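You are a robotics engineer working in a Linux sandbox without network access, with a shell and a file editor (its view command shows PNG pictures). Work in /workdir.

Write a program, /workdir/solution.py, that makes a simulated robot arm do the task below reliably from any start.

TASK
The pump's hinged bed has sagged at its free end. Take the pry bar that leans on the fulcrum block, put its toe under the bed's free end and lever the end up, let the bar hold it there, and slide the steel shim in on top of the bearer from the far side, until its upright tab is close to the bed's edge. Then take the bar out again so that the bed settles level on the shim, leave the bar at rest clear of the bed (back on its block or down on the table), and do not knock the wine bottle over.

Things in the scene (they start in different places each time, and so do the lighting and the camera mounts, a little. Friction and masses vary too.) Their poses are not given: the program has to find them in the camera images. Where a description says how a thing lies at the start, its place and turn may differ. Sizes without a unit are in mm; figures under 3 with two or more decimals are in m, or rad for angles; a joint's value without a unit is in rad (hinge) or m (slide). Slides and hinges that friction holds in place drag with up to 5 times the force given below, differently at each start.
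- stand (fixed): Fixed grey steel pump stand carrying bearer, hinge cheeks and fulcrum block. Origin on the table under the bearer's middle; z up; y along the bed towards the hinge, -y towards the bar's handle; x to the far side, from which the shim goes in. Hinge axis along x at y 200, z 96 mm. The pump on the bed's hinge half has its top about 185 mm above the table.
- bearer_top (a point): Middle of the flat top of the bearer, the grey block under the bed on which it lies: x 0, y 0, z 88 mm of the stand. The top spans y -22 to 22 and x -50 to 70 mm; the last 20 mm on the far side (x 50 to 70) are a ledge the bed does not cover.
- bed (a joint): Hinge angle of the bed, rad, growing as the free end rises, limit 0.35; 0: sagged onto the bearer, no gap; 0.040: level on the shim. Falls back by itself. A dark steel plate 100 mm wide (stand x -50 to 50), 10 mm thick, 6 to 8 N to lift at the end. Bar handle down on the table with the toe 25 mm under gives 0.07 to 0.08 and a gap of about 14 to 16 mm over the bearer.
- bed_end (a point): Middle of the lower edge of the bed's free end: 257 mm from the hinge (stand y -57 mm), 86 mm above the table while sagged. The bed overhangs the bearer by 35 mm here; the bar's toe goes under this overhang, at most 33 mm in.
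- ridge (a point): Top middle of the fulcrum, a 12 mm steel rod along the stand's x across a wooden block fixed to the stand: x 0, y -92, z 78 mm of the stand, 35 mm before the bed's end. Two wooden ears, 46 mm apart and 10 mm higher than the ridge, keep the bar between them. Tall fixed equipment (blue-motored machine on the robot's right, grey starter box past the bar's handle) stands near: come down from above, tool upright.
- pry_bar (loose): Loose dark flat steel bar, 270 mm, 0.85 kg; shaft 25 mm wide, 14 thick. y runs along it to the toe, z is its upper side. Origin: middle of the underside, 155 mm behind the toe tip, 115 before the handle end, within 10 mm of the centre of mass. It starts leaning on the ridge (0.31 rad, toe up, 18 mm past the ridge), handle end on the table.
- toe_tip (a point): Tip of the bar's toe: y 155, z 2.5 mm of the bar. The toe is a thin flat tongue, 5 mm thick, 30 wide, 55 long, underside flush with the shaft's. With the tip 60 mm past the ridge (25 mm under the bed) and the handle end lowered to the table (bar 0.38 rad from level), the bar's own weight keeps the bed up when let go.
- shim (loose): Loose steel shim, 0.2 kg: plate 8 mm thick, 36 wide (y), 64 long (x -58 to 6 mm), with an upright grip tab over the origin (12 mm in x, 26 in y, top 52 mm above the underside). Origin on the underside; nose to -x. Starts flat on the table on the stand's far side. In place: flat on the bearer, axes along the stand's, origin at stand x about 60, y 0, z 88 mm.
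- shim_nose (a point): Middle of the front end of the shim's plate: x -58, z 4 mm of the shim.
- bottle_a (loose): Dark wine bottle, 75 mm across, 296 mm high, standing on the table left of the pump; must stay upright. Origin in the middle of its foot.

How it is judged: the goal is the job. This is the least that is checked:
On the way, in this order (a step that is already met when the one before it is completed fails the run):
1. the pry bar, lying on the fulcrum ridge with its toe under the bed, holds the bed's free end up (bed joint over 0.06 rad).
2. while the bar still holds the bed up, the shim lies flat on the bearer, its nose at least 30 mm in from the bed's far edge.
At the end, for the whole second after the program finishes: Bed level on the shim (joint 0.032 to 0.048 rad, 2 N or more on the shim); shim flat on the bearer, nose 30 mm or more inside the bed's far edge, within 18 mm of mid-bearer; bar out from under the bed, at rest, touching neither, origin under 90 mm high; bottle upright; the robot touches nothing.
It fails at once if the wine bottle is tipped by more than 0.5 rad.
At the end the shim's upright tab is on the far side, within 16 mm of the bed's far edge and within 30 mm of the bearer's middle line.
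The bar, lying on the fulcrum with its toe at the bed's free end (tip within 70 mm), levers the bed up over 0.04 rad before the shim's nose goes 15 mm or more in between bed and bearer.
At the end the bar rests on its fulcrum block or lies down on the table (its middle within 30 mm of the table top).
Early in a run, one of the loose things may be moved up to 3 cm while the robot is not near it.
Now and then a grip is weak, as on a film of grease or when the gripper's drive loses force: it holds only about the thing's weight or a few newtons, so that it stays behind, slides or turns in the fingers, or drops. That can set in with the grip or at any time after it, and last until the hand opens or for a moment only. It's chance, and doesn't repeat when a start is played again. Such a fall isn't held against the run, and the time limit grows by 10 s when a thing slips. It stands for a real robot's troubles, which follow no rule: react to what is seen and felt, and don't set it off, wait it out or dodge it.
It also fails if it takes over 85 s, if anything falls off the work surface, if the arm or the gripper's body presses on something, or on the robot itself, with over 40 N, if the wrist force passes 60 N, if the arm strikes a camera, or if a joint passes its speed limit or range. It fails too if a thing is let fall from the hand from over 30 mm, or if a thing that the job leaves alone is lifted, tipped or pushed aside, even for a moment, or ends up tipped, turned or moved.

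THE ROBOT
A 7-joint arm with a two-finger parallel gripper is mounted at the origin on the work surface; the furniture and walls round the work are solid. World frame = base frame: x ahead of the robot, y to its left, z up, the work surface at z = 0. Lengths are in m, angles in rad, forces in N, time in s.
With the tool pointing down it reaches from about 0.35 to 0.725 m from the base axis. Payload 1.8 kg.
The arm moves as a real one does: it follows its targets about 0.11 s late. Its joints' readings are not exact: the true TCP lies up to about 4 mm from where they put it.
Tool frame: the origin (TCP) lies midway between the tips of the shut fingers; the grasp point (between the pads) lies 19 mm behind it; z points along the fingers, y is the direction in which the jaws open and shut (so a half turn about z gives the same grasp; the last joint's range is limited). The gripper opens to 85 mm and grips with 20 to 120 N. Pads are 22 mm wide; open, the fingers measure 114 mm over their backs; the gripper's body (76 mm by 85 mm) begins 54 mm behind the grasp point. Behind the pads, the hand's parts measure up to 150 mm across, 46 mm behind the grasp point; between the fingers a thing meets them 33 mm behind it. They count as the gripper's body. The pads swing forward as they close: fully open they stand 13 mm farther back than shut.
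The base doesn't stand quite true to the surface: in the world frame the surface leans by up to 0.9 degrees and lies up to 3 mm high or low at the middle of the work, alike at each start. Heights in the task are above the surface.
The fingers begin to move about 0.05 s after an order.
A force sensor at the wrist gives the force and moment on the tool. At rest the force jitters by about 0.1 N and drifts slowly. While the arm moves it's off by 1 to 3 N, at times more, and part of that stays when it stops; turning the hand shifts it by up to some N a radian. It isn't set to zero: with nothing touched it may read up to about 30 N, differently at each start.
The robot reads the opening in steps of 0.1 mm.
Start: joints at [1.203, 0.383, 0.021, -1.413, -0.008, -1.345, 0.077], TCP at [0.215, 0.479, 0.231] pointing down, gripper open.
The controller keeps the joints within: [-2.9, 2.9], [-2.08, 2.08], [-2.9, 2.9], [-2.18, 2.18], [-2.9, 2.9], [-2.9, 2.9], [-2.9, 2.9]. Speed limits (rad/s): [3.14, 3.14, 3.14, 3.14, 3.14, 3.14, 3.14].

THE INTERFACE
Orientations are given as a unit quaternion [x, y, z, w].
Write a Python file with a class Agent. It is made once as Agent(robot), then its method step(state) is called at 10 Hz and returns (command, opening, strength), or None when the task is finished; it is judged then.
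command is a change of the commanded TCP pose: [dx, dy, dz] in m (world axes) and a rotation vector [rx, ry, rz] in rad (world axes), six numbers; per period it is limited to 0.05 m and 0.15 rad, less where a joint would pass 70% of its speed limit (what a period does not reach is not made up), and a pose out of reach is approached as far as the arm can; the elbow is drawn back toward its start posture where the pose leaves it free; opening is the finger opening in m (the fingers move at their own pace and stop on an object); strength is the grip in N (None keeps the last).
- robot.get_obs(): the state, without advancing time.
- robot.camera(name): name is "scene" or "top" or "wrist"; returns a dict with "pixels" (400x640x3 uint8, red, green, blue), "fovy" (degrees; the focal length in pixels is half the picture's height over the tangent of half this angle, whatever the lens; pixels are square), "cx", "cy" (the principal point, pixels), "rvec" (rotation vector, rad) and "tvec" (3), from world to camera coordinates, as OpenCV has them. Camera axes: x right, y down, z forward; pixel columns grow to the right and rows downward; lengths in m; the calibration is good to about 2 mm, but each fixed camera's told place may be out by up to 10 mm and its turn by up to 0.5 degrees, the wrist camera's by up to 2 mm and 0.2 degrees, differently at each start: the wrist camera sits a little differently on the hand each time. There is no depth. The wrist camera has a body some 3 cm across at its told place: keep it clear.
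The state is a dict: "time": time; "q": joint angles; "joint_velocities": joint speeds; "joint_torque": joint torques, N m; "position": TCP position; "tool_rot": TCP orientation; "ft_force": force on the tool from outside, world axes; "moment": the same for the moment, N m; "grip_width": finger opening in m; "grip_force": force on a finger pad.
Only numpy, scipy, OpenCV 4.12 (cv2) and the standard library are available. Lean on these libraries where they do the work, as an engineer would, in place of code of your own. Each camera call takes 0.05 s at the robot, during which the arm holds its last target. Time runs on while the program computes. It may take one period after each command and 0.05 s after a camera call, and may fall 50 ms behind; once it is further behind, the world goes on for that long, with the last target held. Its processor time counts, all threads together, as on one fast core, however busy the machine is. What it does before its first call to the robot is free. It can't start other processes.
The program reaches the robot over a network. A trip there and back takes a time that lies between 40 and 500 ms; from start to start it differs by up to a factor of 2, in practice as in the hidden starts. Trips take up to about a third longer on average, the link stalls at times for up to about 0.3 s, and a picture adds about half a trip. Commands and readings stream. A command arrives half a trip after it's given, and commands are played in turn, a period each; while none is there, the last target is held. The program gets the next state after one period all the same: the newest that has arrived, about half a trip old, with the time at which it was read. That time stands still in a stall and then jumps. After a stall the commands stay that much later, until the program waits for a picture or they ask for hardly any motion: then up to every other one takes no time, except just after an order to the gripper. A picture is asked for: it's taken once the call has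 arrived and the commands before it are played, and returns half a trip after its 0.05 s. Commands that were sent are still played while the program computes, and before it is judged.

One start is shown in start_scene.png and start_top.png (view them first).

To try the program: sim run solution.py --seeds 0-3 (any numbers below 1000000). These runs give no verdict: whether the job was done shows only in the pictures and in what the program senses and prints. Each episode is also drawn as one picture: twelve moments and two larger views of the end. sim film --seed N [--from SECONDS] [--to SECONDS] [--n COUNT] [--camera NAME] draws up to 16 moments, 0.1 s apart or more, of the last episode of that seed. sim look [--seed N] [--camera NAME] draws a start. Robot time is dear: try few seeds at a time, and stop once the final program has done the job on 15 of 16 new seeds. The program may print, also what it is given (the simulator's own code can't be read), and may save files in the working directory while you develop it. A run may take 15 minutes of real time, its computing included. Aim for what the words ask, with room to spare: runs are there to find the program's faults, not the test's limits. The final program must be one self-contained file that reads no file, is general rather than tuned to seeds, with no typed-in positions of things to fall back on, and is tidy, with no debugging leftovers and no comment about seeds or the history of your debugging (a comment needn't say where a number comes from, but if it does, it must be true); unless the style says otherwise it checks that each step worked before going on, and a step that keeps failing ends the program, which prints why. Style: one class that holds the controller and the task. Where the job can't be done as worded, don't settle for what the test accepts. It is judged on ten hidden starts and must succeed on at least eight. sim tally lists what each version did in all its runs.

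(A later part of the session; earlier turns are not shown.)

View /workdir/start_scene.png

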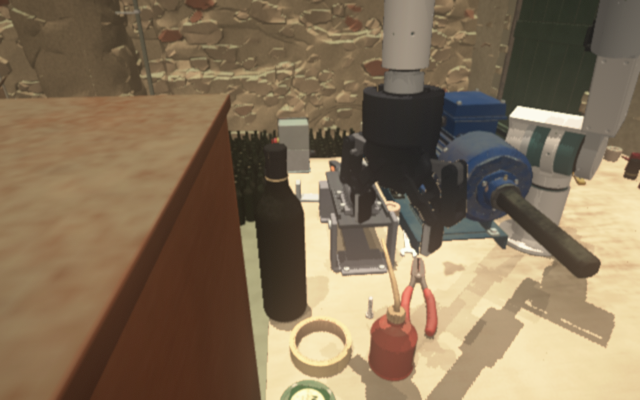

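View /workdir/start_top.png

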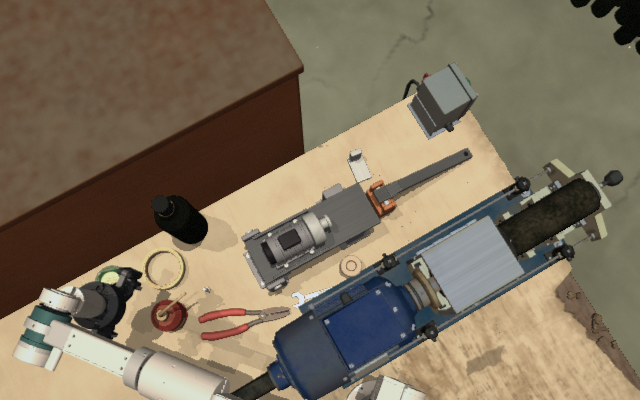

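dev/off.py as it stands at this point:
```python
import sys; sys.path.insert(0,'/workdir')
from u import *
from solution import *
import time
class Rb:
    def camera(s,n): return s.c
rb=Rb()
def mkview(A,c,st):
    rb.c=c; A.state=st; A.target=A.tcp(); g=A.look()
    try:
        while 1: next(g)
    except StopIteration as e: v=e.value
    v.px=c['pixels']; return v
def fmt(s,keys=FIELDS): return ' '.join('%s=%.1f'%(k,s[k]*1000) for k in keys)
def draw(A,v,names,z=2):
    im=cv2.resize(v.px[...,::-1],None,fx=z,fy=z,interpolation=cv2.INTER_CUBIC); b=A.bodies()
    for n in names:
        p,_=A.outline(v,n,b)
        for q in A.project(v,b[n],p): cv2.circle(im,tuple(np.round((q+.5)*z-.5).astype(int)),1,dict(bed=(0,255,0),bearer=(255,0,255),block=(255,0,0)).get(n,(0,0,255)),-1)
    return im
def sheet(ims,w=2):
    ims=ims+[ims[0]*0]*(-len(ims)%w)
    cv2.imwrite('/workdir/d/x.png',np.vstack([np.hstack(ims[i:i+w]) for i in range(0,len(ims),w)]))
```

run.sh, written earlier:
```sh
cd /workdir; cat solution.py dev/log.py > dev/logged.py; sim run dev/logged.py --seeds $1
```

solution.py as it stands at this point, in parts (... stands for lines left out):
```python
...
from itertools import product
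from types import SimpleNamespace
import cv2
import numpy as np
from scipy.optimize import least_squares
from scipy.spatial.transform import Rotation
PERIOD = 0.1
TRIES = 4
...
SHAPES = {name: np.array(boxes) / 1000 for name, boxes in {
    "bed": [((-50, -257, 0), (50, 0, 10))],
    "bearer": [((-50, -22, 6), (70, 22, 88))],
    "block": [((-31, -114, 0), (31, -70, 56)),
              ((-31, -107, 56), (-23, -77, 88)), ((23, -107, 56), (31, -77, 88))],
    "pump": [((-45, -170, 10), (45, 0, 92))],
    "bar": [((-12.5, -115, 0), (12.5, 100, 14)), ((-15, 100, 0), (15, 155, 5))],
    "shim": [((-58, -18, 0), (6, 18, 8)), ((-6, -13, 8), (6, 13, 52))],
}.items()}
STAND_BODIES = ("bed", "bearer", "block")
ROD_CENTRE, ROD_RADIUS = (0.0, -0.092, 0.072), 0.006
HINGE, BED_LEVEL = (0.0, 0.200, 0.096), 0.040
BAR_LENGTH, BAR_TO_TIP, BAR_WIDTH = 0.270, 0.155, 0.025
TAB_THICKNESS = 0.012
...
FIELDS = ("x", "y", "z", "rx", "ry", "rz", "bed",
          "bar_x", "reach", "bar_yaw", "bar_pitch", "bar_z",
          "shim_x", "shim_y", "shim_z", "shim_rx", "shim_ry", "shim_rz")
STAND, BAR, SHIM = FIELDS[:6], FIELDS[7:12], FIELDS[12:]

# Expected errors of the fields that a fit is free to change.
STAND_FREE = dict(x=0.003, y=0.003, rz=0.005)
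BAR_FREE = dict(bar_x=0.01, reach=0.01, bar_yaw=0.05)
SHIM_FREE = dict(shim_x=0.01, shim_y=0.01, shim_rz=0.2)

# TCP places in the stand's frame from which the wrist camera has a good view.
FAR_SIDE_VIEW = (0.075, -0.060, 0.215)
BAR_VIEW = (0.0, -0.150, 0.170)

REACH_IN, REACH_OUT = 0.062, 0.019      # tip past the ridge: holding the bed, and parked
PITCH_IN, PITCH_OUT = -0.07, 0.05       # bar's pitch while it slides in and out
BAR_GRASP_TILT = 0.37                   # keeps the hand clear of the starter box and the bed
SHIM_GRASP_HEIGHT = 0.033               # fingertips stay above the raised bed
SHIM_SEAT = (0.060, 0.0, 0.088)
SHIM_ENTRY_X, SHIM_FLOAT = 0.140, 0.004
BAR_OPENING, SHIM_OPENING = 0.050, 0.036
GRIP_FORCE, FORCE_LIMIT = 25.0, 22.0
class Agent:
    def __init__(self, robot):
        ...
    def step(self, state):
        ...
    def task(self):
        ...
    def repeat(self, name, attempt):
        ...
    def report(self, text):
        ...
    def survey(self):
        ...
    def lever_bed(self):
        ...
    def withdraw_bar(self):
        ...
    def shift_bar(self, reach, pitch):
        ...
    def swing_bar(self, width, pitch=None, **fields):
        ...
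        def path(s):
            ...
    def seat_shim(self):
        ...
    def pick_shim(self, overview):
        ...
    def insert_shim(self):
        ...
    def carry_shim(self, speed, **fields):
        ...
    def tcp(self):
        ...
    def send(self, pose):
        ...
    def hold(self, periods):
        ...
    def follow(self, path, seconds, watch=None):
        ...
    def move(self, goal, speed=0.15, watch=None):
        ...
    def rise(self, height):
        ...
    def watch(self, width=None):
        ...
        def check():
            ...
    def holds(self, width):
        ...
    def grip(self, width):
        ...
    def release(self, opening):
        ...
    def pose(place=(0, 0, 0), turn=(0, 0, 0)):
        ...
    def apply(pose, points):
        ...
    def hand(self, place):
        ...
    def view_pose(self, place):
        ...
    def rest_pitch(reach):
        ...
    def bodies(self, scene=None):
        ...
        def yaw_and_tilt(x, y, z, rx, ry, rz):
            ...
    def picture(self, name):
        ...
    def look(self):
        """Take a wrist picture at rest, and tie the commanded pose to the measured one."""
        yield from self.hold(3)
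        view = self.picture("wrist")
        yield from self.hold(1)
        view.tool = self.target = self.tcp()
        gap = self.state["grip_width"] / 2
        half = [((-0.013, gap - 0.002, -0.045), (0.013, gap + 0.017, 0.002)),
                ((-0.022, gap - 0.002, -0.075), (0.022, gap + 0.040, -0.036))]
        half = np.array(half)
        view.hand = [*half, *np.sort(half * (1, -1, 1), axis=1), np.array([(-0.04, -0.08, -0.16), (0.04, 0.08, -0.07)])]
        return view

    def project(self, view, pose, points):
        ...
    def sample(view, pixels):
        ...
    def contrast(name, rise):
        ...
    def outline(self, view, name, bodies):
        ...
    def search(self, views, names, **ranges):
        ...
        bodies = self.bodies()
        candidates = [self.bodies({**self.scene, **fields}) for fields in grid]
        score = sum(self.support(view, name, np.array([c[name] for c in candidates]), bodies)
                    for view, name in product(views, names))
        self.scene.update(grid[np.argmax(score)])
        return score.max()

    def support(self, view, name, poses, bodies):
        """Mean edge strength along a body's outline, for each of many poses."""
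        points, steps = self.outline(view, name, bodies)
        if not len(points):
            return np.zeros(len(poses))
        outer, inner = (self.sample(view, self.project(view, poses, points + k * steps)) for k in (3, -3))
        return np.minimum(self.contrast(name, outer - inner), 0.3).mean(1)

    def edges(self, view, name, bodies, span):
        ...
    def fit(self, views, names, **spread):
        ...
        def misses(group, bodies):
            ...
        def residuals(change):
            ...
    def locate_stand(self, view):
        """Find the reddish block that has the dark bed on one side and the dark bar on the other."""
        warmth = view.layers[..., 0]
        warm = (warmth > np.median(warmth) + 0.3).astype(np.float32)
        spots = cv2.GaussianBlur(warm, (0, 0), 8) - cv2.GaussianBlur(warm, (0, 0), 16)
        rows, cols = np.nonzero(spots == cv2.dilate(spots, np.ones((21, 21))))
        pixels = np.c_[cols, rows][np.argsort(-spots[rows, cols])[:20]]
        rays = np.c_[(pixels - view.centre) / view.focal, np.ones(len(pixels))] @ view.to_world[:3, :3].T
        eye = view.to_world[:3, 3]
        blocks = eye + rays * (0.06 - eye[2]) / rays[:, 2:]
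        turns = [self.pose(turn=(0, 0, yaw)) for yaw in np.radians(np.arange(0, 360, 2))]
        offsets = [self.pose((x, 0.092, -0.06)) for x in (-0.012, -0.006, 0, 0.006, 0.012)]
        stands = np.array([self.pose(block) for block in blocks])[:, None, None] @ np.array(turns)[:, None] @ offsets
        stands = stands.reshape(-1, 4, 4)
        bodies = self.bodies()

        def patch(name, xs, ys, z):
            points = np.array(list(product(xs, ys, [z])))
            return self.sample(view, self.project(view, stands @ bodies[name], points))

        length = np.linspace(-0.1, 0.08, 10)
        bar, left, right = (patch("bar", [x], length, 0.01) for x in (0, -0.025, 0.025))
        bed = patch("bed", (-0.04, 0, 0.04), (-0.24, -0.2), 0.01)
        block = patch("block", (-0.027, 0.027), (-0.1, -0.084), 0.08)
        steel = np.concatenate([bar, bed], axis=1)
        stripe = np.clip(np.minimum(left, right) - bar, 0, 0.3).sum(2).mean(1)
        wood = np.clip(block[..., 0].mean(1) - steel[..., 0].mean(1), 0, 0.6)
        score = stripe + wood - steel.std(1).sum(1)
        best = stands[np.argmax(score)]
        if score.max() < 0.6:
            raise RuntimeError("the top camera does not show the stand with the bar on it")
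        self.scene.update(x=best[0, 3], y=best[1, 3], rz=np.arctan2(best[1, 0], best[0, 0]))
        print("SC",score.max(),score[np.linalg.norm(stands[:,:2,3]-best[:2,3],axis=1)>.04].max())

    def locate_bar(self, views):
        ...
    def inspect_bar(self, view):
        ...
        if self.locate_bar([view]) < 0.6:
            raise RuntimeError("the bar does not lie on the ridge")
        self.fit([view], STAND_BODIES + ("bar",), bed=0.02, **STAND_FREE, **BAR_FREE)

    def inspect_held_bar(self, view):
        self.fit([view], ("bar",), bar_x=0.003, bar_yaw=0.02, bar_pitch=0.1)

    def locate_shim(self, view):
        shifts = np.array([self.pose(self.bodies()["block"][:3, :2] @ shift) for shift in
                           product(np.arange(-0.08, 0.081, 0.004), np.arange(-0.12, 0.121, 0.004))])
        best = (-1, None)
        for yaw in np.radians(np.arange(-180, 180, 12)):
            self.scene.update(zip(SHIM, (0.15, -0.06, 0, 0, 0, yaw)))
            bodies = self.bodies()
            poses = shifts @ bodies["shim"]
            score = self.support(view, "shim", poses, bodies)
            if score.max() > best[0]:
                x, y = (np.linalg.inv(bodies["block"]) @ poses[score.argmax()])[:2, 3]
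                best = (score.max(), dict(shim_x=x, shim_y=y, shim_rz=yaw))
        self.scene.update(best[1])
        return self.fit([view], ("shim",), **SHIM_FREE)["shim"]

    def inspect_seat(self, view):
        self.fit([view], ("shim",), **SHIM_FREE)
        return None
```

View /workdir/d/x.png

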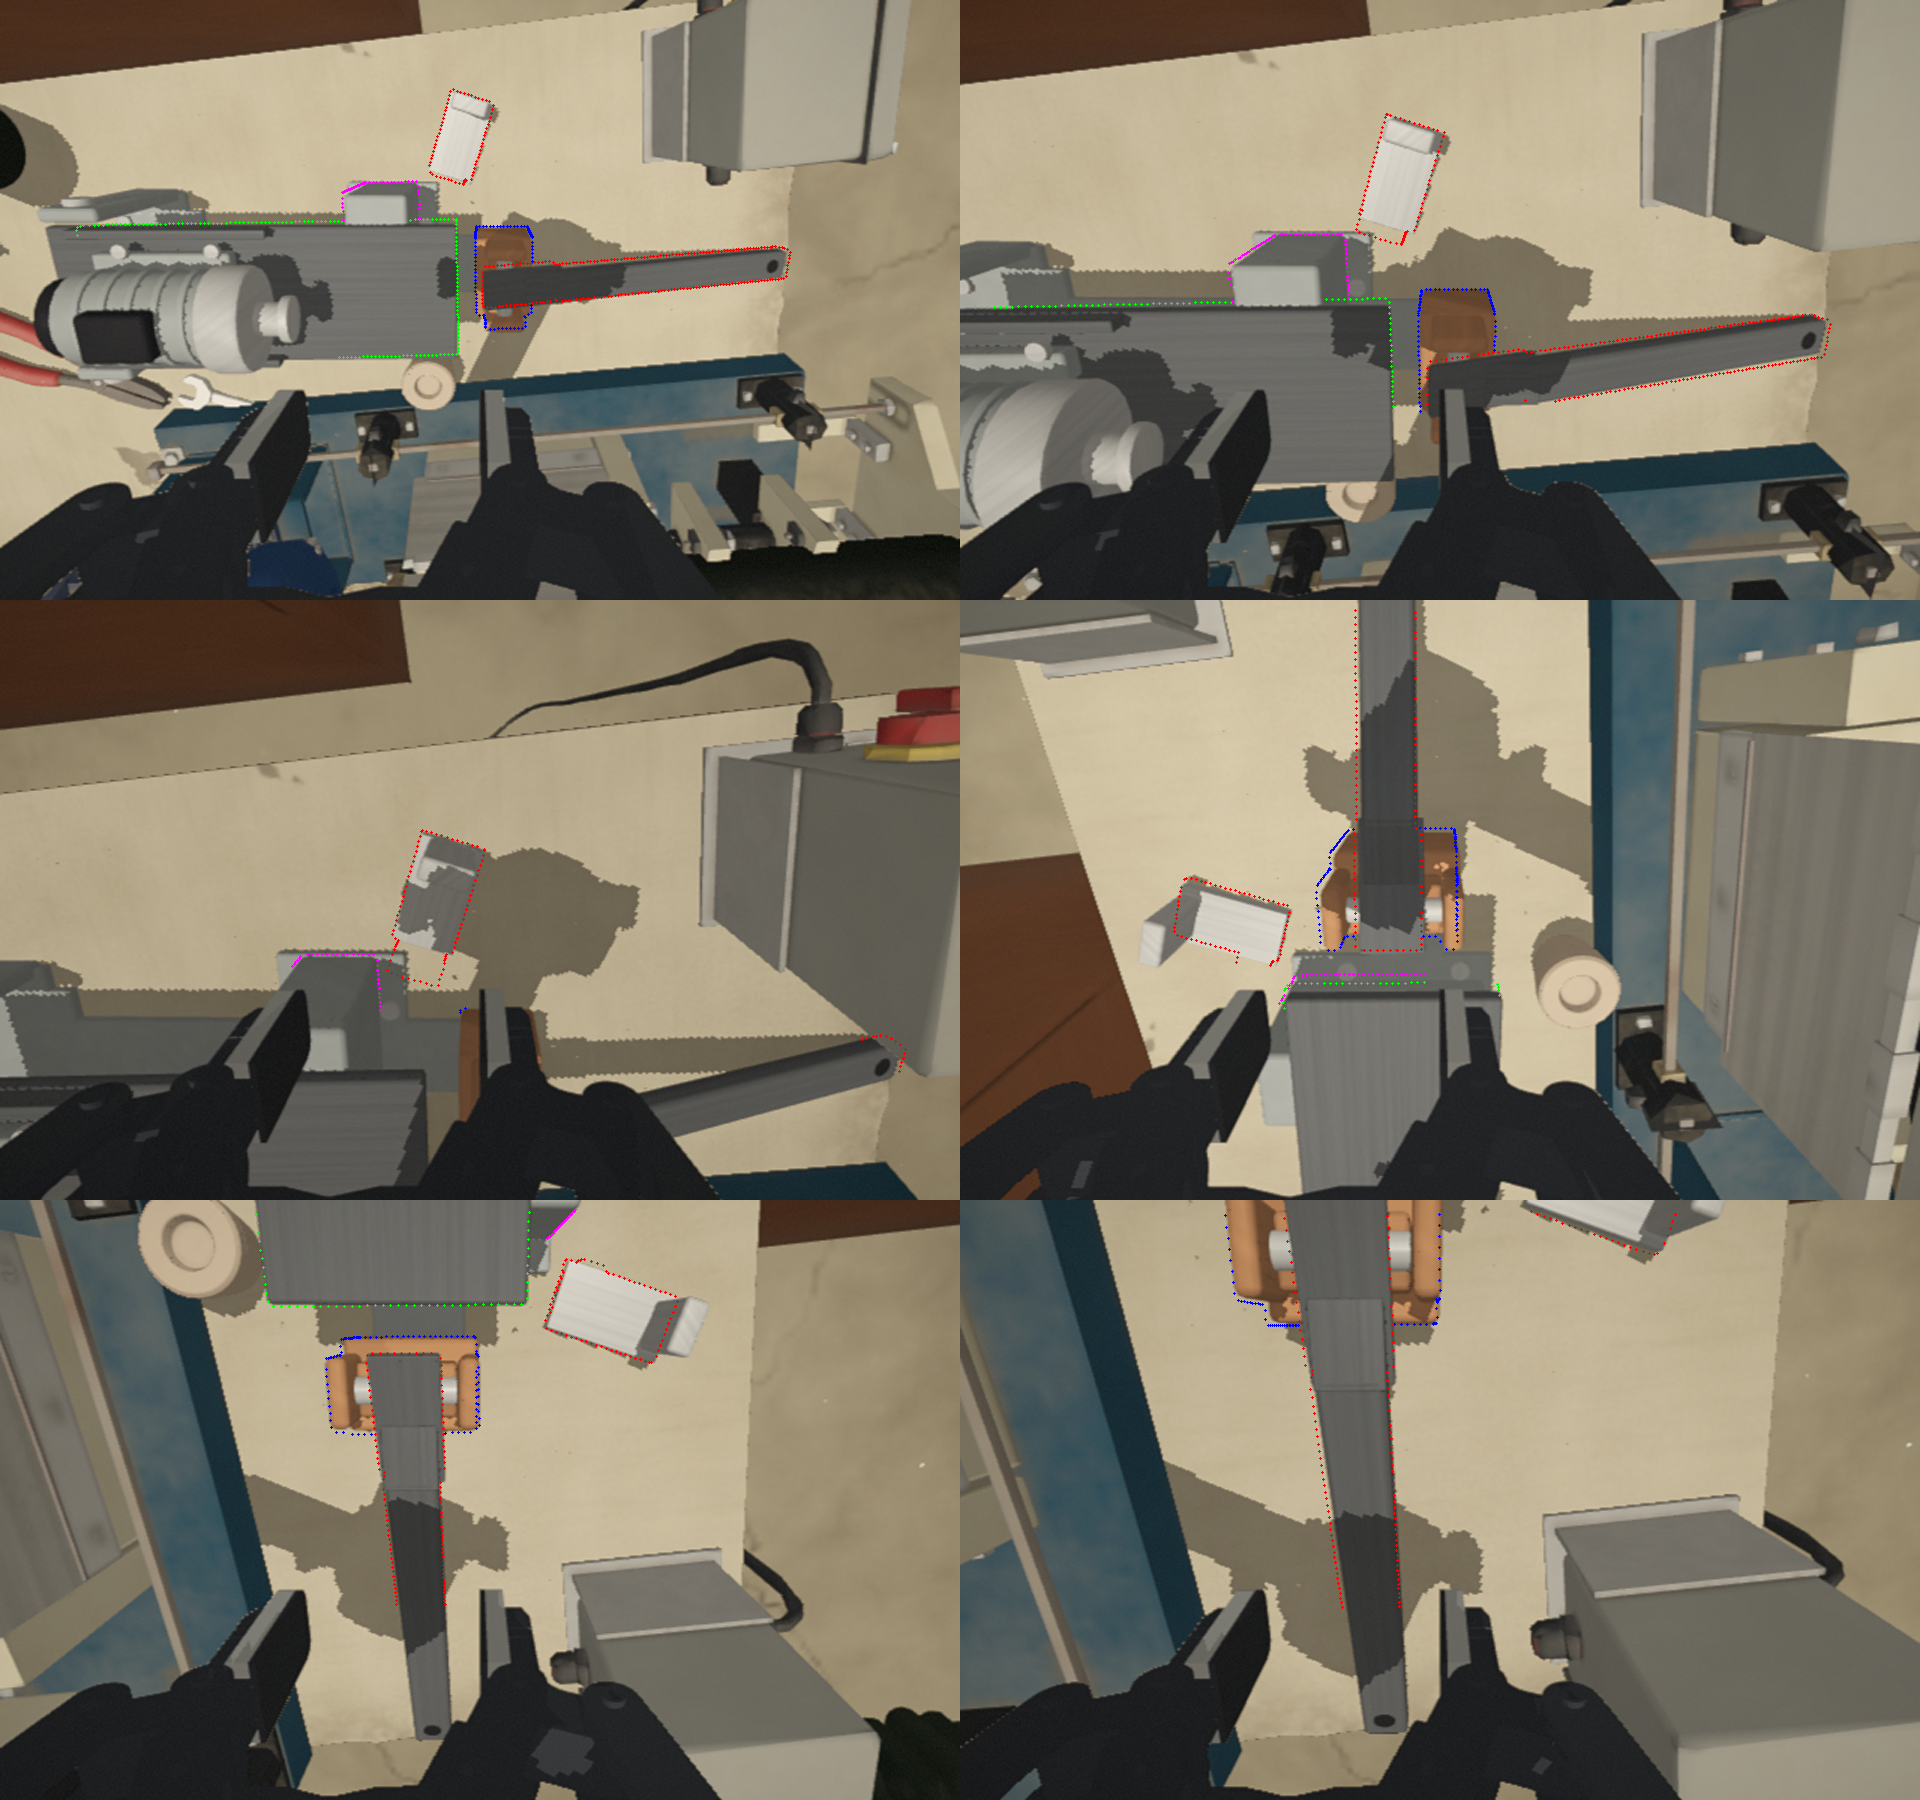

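```bash
cd /workdir; python3 - <<'E'
s=open('solution.py').read()
s=s.replace('''        print("SC",score.max(),score[np.linalg.norm(stands[:,:2,3]-best[:2,3],axis=1)>.04].max())
''','').replace("score.max() < 0.6","score.max() < 0.55")
s=s.replace("np.array([(-0.04, -0.08, -0.16), (0.04, 0.08, -0.07)])","np.array([(-0.01, -0.08, -0.1), (0.01, 0.08, -0.07)])")
s=s.replace("FAR_SIDE_VIEW = (0.075,","FAR_SIDE_VIEW = (0.045,")
a=s.index('    def locate_shim'); b=s.index('    def inspect_seat')
s=s[:a]+'''    def locate_shim(self, view):
        """Search the table on the far side for the shim, first coarsely and then finely."""
        plate = np.array([-0.026, 0.0])
        middle = np.array([0.12, -0.05])
        for extent, spacing, yaws, blur in (((0.08, 0.12), 0.007, range(-90, 90, 20), 5),
                                            ((0.012, 0.012), 0.003, range(-180, 180, 10), 3)):
            shifts = np.array(list(product(*(np.arange(-e, e + 1e-4, spacing) for e in extent))))
            found = []
            for yaw in np.radians(yaws):
                x, y = middle - self.pose(turn=(0, 0, yaw))[:2, :2] @ plate
                self.scene.update(zip(SHIM, (x, y, 0, 0, 0, yaw)))
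                bodies = self.bodies()
                poses = np.tile(bodies["shim"], (len(shifts), 1, 1))
                poses[:, :3, 3] += shifts @ bodies["block"][:3, :2].T
                score = self.support(view, "shim", poses, bodies, blur)
                found.append((score.max(), yaw, x, y, *shifts[score.argmax()]))
            _, yaw, x, y, dx, dy = max(found)
            middle = middle + (dx, dy)
        self.scene.update(shim_x=x + dx, shim_y=y + dy, shim_rz=yaw)
        return self.fit([view], ("shim",), **SHIM_FREE)["shim"]

'''+s[b:]
s=s.replace("def support(self, view, name, poses, bodies):","def support(self, view, name, poses, bodies, blur=3):").replace("for k in (3, -3))","for k in (blur, -blur))")
open('solution.py','w').write(s)
E
cat > dev/show.py <<'E'
from off import *
L=pickle.load(open(sys.argv[1] if sys.argv[1]!='-' else sorted(glob.glob('d/r_*'))[-1],'rb'))
A=Agent(rb); last={}
for views,names,k,before,after,m,t in L['fits']:
    print('%.1f'%t,[v[0] for v in views],{n:round(float(x),2) for n,x in m.items()},' '.join('%s=%.1f(%+.1f)'%(f,after[f]*1000,(after[f]-before[f])*1000) for f in k))
    for v in views: last[v[0]]=(v,after,set(names)|(last[v[0]][2] if v[0] in last else set()))
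ims=[]; sel=[int(x) for x in sys.argv[2:]]
for i,(v,sc,names) in last.items():
    if sel and i not in sel: continue
    rb.c=L['shots'][i][1]; V=A.picture('w'); V.tool,V.hand,V.px=v[1],v[2],rb.c['pixels']; A.scene=sc
    im=draw(A,V,names,1.5 if sel else 1); cv2.putText(im,str(i),(5,25),0,.8,(0,255,255),2); ims.append(im)
sheet(ims,2 if sel else 3)
E
cat > dev/tr.py <<'E'
from off import *
L=pickle.load(open(sys.argv[1] if sys.argv[1]!='-' else sorted(glob.glob('d/r_*'))[-1],'rb'))
t0,t1,k=float(sys.argv[2]),float(sys.argv[3]),int(sys.argv[4])
S=np.linalg.inv(Agent(rb).bodies(L['fits'][3][4])['block'])
np.set_printoptions(precision=1)
for st,T,op in [x for x in L['st'] if t0<=x[0]['time']<=t1][::k]:
    print('%.2f'%st['time'],(S@np.r_[st['position'],1])[:3]*1000,(S@T)[:3,3]*1000,'F',S[:3,:3]@(st['ft_force']-L['st'][60][0]['ft_force']),'w %.1f/%.0f g %.1f'%(st['grip_width']*1000,op*1000,st['grip_force']))
E
sh dev/run.sh 0; python3 dev/show.py -; python3 dev/tr.py - 7 60 3
```

View /workdir/d/x.png

```text
seed 0: ran (40.68 s, 0.26 s of it while the program computed)
  peaks (forces smoothed over 0.04 s; joint_speed as a share of its limit): {'wrist_N': 10.92, 'joint_speed': 0.46}
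  printed:
    /workdir/d/r_1799217733108.pkl
     16.4 s  lever the bed up: ok
     29.0 s  seat the shim: ok
     39.3 s  take the bar out: ok
     39.3 s  job done
seed 0 drawn, picture: /workdir/pics/film_15_0.png
1 run
6.2 [1, 2] {'bed': 0.74, 'bearer': 0.66, 'block': 0.84} x=450.0(-0.6) y=20.5(-1.7) z=-3.1(-3.1) rz=416.4(-2.5)
6.2 [1, 2] {'bar': 0.69} bar_x=0.6(+0.6) reach=20.0(+2.0) bar_yaw=1.7(+1.7)
6.2 [1, 2] {'bed': 0.81, 'bearer': 0.68, 'block': 0.9, 'bar': 0.69} x=449.7(-0.3) y=19.8(-0.7) z=-2.2(+0.9) rx=-13.4(-13.4) ry=9.8(+9.8) rz=418.8(+2.4) bar_x=0.5(-0.1) reach=19.6(-0.5) bar_yaw=9.2(+7.5)
6.2 [2] {'block': 0.89} x=449.7(+0.0) y=19.6(-0.1)
6.2 [2] {'bar': 0.85} bar_x=0.6(+0.6) reach=19.8(-0.2) bar_yaw=9.6(-5.4)
6.2 [2] {'bed': 0.47, 'bearer': 0.81, 'block': 0.86, 'bar': 0.85} bed=-17.6(-17.6) x=448.3(-1.4) y=19.4(-0.2) rz=431.4(+12.6) bar_x=0.8(+0.2) reach=19.4(-0.4) bar_yaw=-3.0(-12.6)
11.1 [3] {'bar': 0.92} bar_x=1.9(+1.1) bar_yaw=-17.5(-14.4) bar_pitch=-340.3(+44.9)
16.4 [4] {'block': 0.66} x=449.1(+0.8) y=19.9(+0.5)
16.4 [4] {'bar': 0.64} bar_x=-5.1(+0.9) reach=66.1(+0.1) bar_yaw=21.7(-8.3)
16.4 [4] {'bed': 0.53, 'bearer': 0.95, 'block': 0.68, 'bar': 0.65} bed=84.8(+4.8) x=448.8(-0.2) y=20.0(+0.1) rz=433.3(+1.9) bar_x=-5.1(+0.0) reach=65.9(-0.1) bar_yaw=19.8(-1.9)
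17.9 [5] {'bed': 0.92, 'bearer': 0.78, 'block': 0.84} x=449.9(+1.0) y=19.4(-0.5) rz=414.5(-18.8)
17.9 [5] {'shim': 0.97} shim_x=130.8(+0.4) shim_y=-66.2(+0.7) shim_rz=-305.3(+43.8)
19.5 [6] {'shim': 0.98} shim_x=130.3(-0.6) shim_y=-66.0(+0.2) shim_rz=-297.4(+7.9)
24.5 [7] {'bed': 0.98, 'bearer': 0.35, 'block': 0.0} x=448.2(-1.7) y=15.9(-3.5) rz=410.1(-4.4)
24.5 [7] {'shim': 0.79} shim_z=91.7(-0.3) shim_rx=-6.8(-6.8) shim_x=143.4(+3.4) shim_y=4.2(+4.2) shim_rz=7.8(+7.8)
29.0 [8] {'shim': 0.68} shim_x=59.3(-0.7) shim_y=-0.7(-0.7) shim_rz=15.1(+15.1)
33.9 [9] {'bar': 0.49} bar_x=-3.1(+2.0) bar_yaw=-6.3(-26.1) bar_pitch=-196.5(+143.3)
39.3 [10] {'block': 0.88} x=450.3(+2.1) y=20.5(+4.6)
39.3 [10] {'bar': 0.79} bar_x=-8.2(+0.8) reach=16.6(+0.6) bar_yaw=29.0(-1.0)
39.3 [10] {'bed': 0.84, 'bearer': 0.0, 'block': 0.83, 'bar': 0.79} bed=52.6(+12.6) x=450.5(+0.3) y=21.0(+0.5) rz=410.2(+0.1) bar_x=-8.7(-0.5) reach=16.3(-0.4) bar_yaw=28.9(-0.1)
7.08 [  -1.2 -174.8  124.5] [   0.2 -201.3   91.8] F [-0.1  0.1 -0.1] w 50.0/50 g 0.0
7.38 [  -3.5 -206.4   85.4] [   1.7 -221.7   66.4] F [ 0.6 -0.2 -1.3] w 50.0/50 g 0.0
7.67 [   0.9 -222.3   65.9] [   1.8 -223.7   59.3] F [-0.3  0.2 -1.4] w 50.0/50 g 0.0
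7.97 [   4.1 -225.6   59. ] [   1.8 -224.7   41. ] F [-0.3 -0.1 -1. ] w 50.0/50 g 0.0
8.27 [   2.3 -225.4   39.4] [   1.9 -225.5   25.7] F [ 0.2  0.1 -1.3] w 50.0/50 g 0.0
8.57 [   1.8 -225.8   25.9] [   1.9 -225.6   24.4] F [-0.  -0.1 -1.6] w 50.0/0 g 0.0
8.88 [   1.5 -225.9   25.1] [   1.9 -225.6   24.4] F [-0.7  0.1 -1.4] w 24.5/0 g 27.4
9.17 [   1.6 -225.9   25. ] [   1.9 -227.2   29.1] F [-1.2  1.8  5.8] w 24.5/0 g 28.2
9.45 [   1.4 -226.8   26. ] [   1.9 -230.4   41. ] F [ 0.3 -1.9 -8.6] w 24.5/0 g 26.6
9.78 [   2.  -228.2   40.9] [   1.9 -232.9   55.9] F [  0.4  -0.2 -10.4] w 24.5/0 g 26.4
10.07 [   2.5 -229.5   55.8] [   1.9 -233.8   69.6] F [  0.4   0.3 -11.3] w 24.5/0 g 26.4
10.38 [   2.8 -229.5   68.7] [   1.9 -233.7   77.6] F [  0.1  -0.9 -12.1] w 24.5/0 g 26.4
10.67 [   3.7 -230.8   77.4] [   1.9 -233.7   78.2] F [  0.3  -1.2 -11.6] w 24.5/0 g 26.4
11.12 [   0.3 -235.    79. ] [   0.3 -234.4   79.1] F [  0.   -1.1 -12. ] w 24.5/0 g 26.5
11.42 [  -0.2 -233.8   79.1] [   0.5 -226.5   80.3] F [ -0.8  -2.1 -12.9] w 24.5/0 g 26.5
11.72 [   2.7 -222.4   79.8] [   0.5 -213.5   81.6] F [ -0.1  -1.6 -12.2] w 24.5/0 g 26.5
12.03 [   2.4 -209.2   81.3] [   0.5 -200.6   82.3] F [ -0.1  -1.5 -12.8] w 24.5/0 g 26.5
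12.32 [   2.2 -197.3   81.9] [   0.4 -192.7   82.4] F [  0.2  -0.9 -12.7] w 24.5/0 g 26.5
12.62 [   2.  -190.7   82. ] [   0.4 -192.3   79.9] F [  0.1  -0.9 -12.5] w 24.5/0 g 26.5
12.93 [  -0.2 -188.1   76.1] [   0.4 -192.6   69.2] F [ -0.4  -0.8 -12.8] w 24.5/0 g 26.4
13.22 [  -1.1 -190.1   64.9] [   0.4 -191.1   54.9] F [ -0.4  -0.1 -12.6] w 24.5/0 g 26.3
13.52 [  -0.6 -187.3   54.3] [   0.3 -188.2   42.6] F [-1.8  5.  -7.6] w 24.5/0 g 26.5
13.82 [  -0.  -183.6   43. ] [   0.3 -186.5   37.5] F [-2.4  5.5 -5.9] w 24.5/0 g 26.6
14.12 [   0.1 -182.1   39.4] [   0.3 -186.5   37.5] F [-2.   5.6 -4.9] w 24.5/50 g 26.7
14.41 [  -0.9 -190.9   41.5] [   0.3 -186.6   41.4] F [-1.7 -0.2  0.3] w 49.3/50 g 0.0
14.71 [  -0.1 -185.6   43.1] [  -0.1 -187.1   80. ] F [-0.2  0.6 -2. ] w 50.0/50 g 0.0
15.03 [   0.5 -187.1   85.7] [  -0.4 -187.5  107.5] F [-0.9 -0.2 -1.5] w 50.0/50 g 0.0
15.32 [   0.2 -186.1  108.3] [  -0.  -172.6  132.1] F [-0.4 -0.2 -1.6] w 50.0/50 g 0.0
15.62 [   1.3 -168.4  137.8] [   0.5 -151.7  166.5] F [ 1.3 -0.8 -0.4] w 50.0/50 g 0.0
15.92 [   2.6 -149.6  167.8] [   0.5 -149.6  170. ] F [ 0.4  0.2 -1. ] w 50.0/50 g 0.0
16.36 [   1.6 -148.9  169.7] [   2.8 -146.4  170.9] F [ 0.2 -0.  -1. ] w 50.0/50 g 0.0
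16.66 [   3.9 -144.5  173. ] [  16.9 -117.1  185.6] F [-0.4  0.1 -0.6] w 50.0/50 g 0.0
16.96 [  21.  -109.8  189.5] [ 35.8 -78.1 205.2] F [-0.6 -0.5 -1. ] w 50.0/50 g 0.0
17.26 [ 39.3 -71.8 208.1] [ 45.2 -58.7 215. ] F [-0.3  0.  -0.5] w 50.0/50 g 0.0
17.55 [ 46.2 -58.  215.2] [ 45.2 -58.7 215. ] F [ 0.1  0.4 -1.3] w 50.0/50 g 0.0
17.98 [ 45.3 -58.9 215.5] [ 54.2 -59.8 206.9] F [-0.3  0.5 -0.6] w 49.5/36 g 0.0
18.27 [ 58.4 -59.5 203.3] [ 87.6 -63.6 174.2] F [-0.3  0.  -1.1] w 36.0/36 g 0.0
18.57 [ 87.  -61.4 175.2] [120.9 -67.4 141.5] F [0.8 1.5 0.1] w 36.0/36 g 0.0
18.88 [118.1 -66.4 145.5] [129.7 -68.4 133. ] F [ 2.7  1.5 -1.2] w 36.0/36 g 0.0
19.17 [129.6 -68.  133.4] [129.7 -68.4 133. ] F [ 2.5  0.2 -0.7] w 36.0/36 g 0.0
19.68 [131.8 -68.3 131.9] [130.  -67.3 107.6] F [ 2.4  1.  -0.5] w 36.0/36 g 0.0
19.98 [130.3 -68.1 100.3] [129.8 -67.3  71.6] F [ 2.  -0.5 -0.9] w 36.0/36 g 0.0
20.28 [129.3 -67.7  69.6] [129.8 -67.3  62.5] F [ 2.1  0.  -0.7] w 36.0/36 g 0.0
20.58 [129.7 -67.8  59.3] [130.  -67.   44.1] F [ 2.6  0.1 -0.5] w 36.0/36 g 0.0
20.88 [129.6 -67.4  40.7] [130.1 -66.9  33. ] F [ 2.5 -0.  -0.9] w 36.0/36 g 0.0
21.18 [129.7 -67.3  32.6] [130.1 -66.9  33. ] F [ 2.4  0.6 -0.7] w 36.0/0 g 0.0
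21.47 [130.1 -67.5  32.6] [130.1 -66.9  35.1] F [ 2.7  0.2 -0.2] w 11.4/0 g 28.2
21.77 [128.2 -66.7  32.7] [130.4 -64.6  41. ] F [ 3.7  0.5 -1.7] w 11.4/0 g 27.9
22.07 [129.2 -64.1  39.2] [134.2 -39.3  41. ] F [ 2.  -0.9 -2.3] w 11.4/0 g 27.8
22.38 [136.  -36.1  40.8] [138.8  -9.2  41. ] F [ 1.6  1.4 -2.6] w 11.4/0 g 27.8
22.68 [135.2 -20.3  40.6] [140.1  -0.9  42.9] F [-0.8 -0.9 -1.8] w 11.4/0 g 27.8
22.98 [140.6  -0.9  41. ] [140.1  -0.9  66.2] F [-0.1  0.6 -3. ] w 11.4/0 g 27.8
23.27 [137.9  -1.1  54.9] [140.1  -0.9  99.7] F [ 0.2  0.5 -3.2] w 11.4/0 g 27.8
23.58 [139.6  -1.2  89.1] [140.1  -0.9 123. ] F [ 1.2  0.2 -2.6] w 11.4/0 g 27.8
23.88 [139.8  -1.3 117.3] [140.1  -0.9 125. ] F [ 0.3  0.1 -2.6] w 11.4/0 g 27.6
24.50 [139.7  -1.2 124.6] [139.7  -2.4 124.7] F [ 0.1 -0.1 -2.8] w 11.2/0 g 31.7
24.79 [140.1  -1.3 125.4] [139.   -5.6 124.9] F [-0.4  0.1 -2.8] w 11.2/0 g 31.7
25.09 [139.7  -5.6 126.9] [130.1  -5.5 124.9] F [ 0.3  0.4 -3.1] w 11.2/0 g 31.7
25.39 [131.4  -5.4 123.6] [114.   -5.4 124.9] F [ 0.1  0.5 -2.7] w 11.2/0 g 31.7
25.70 [113.5  -0.2 124.2] [ 94.7  -5.2 124.9] F [-2.7  2.8 -1.8] w 11.3/0 g 31.8
26.00 [ 94.7  -8.7 125.1] [ 76.   -5.1 124.9] F [-0.8 -0.4 -2.4] w 11.2/0 g 31.6
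26.30 [ 81.9  -5.5 124.7] [ 61.8  -4.9 124.9] F [ 0.5  0.5 -3.2] w 11.2/0 g 31.6
26.59 [ 66.1  -5.7 124.9] [ 56.3  -4.9 124.9] F [-0.3  0.4 -2.2] w 11.2/0 g 31.6
26.90 [ 57.2  -5.1 124.9] [ 56.3  -4.9 122.3] F [-0.2  0.2 -2.8] w 11.2/0 g 31.6
27.20 [ 56.5  -4.9 124.1] [ 56.3  -4.9 120.9] F [-0.   0.1 -1.9] w 11.2/0 g 31.7
27.50 [ 56.5  -5.1 123.9] [ 56.3  -4.9 120.9] F [0.3 0.8 6.6] w 11.3/36 g 32.9
27.80 [ 56.7  -5.5 121.6] [ 56.2  -4.9 124.6] F [ 0.4  0.3 -0.5] w 32.0/36 g 0.0
28.10 [ 55.7  -4.9 120.8] [ 55.9  -5.4 157.6] F [ 0.4 -0.  -0.4] w 36.0/36 g 0.0
28.39 [ 55.   -4.9 142.6] [ 55.8  -5.6 170.5] F [ 0.2  0.1 -0.5] w 36.0/36 g 0.0
28.69 [ 55.6  -5.8 169.2] [ 55.8  -5.6 170.5] F [ 0.2  0.1 -0.2] w 36.0/36 g 0.0
29.18 [ 55.5  -6.  170.2] [ 50.3 -20.1 162.1] F [ 0.  -0.  -0.6] w 49.4/50 g 0.0
29.47 [ 51.1 -24.2 162. ] [ 37.4 -56.1 142.2] F [ 0.   0.7 -0.3] w 50.0/50 g 0.0
29.77 [ 35.1 -65.5 138.4] [  21.1 -101.8  116.8] F [0.  1.8 0.2] w 50.0/50 g 0.0
30.07 [  17.9 -112.2  112.8] [   5.4 -145.6   92.6] F [ 0.3 -0.1 -0.4] w 50.0/50 g 0.0
30.37 [   1.2 -146.9   92.2] [  -5.4 -175.7   75.8] F [-0.6 -0.8 -1. ] w 50.0/50 g 0.0
30.68 [  -6.1 -172.1   79.7] [  -7.9 -182.4   70.7] F [-2.3 -1.4 -0.6] w 50.0/50 g 0.0
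30.97 [  -8.1 -182.7   72.1] [  -7.9 -182.1   55.4] F [-0.3  0.1 -0.5] w 50.0/50 g 0.0
31.27 [  -5.7 -183.3   62.4] [  -7.9 -181.8   37.1] F [ 0.4  0.8 -1.4] w 50.0/50 g 0.0
31.57 [  -7.3 -182.    42.5] [  -7.9 -181.7   32.1] F [-0.2  0.1 -0.2] w 50.0/50 g 0.0
31.82 [  -7.6 -181.8   33.1] [  -7.9 -181.7   32.1] F [ 0.4  0.1 -0.4] w 49.5/0 g 0.0
32.17 [  -1.7 -181.3   33.5] [  -7.9 -182.    32.8] F [ 6.4 -2.1  5.4] w 24.5/0 g 28.8
32.48 [  -1.6 -181.4   33.5] [  -7.8 -185.3   41.2] F [ 4.4 -1.3  7.4] w 24.5/0 g 29.0
32.77 [  -6.7 -184.    35.9] [  -7.8 -188.6   53.7] F [ 3.9 -3.1 -4. ] w 24.5/0 g 28.1
33.07 [  -6.3 -189.1   48.9] [  -7.8 -189.9   62.6] F [ 5.  -5.  -4.7] w 24.5/0 g 28.0
33.37 [  -8.4 -189.    57.4] [  -7.8 -190.    63.4] F [ 2.1 -5.  -7.3] w 24.5/0 g 27.6
33.89 [  -7.4 -187.8   61.9] [  -7.3 -188.3   62. ] F [  3.1  -1.6 -12.6] w 24.5/0 g 27.1
34.20 [  -6.4 -187.7   63.1] [  -6.9 -195.2   63. ] F [  1.7   0.2 -12.1] w 24.5/0 g 27.2
34.39 [  -6.8 -193.9   65.9] [  -6.1 -207.2   65.2] F [  0.9   0.  -10.8] w 24.5/0 g 27.3
34.79 [  -7.3 -203.1   64.7] [  -5.2 -220.3   68.4] F [  2.8   1.6 -10.6] w 24.5/0 g 27.5
35.09 [  -6.7 -217.1   68. ] [  -4.4 -230.8   71.5] F [ 1.4  0.5 -8.8] w 24.5/0 g 27.7
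35.40 [  -5.8 -229.8   71.6] [  -4.1 -235.2   72.9] F [-0.1  1.1 -9.3] w 24.5/0 g 27.7
35.69 [  -4.6 -235.8   73.7] [  -4.1 -235.1   67.1] F [ 0.3  0.7 -9.6] w 24.5/0 g 27.7
35.99 [  -5.5 -238.6   70.7] [  -4.1 -234.1   54.4] F [  0.1  -1.8 -11.4] w 24.5/0 g 27.1
36.30 [  -5.8 -237.3   57.3] [  -4.1 -231.9   41.8] F [  0.3  -0.5 -11.3] w 24.5/0 g 26.8
36.60 [  -5.9 -237.2   47.5] [  -4.  -230.5   36.2] F [  1.1   0.4 -10.8] w 24.5/0 g 26.0
36.89 [  -5.9 -235.9   39.4] [  -4.  -230.5   36.2] F [  0.7  -0.7 -10.2] w 24.5/50 g 25.8
37.19 [  -4.2 -235.7   39.9] [  -4.1 -230.6   40.1] F [-1.2 -0.1 -2.8] w 46.4/50 g 0.0
37.49 [  -6.3 -232.7   41.2] [  -4.5 -231.1   79. ] F [-1.1 -0.4 -3.7] w 50.0/50 g 0.0
37.80 [  -4.2 -232.7   82.1] [  -4.7 -231.5  106.9] F [-0.3  0.1 -2.1] w 50.0/50 g 0.0
38.09 [  -4.6 -232.5  108. ] [  -4.6 -211.1  123.2] F [-0.  -0.4 -1.4] w 50.0/50 g 0.0
38.40 [  -5.1 -210.8  126.5] [  -4.3 -173.2  153.6] F [-0.8 -0.9 -1.4] w 50.0/50 g 0.0
38.69 [  -4.7 -175.3  155.7] [  -4.2 -152.8  169.9] F [ 0.7 -0.5 -2.1] w 50.0/50 g 0.0
38.99 [  -4.4 -155.8  171.2] [  -4.2 -152.8  169.9] F [ 0.2  0.7 -0.6] w 50.0/50 g 0.0
```

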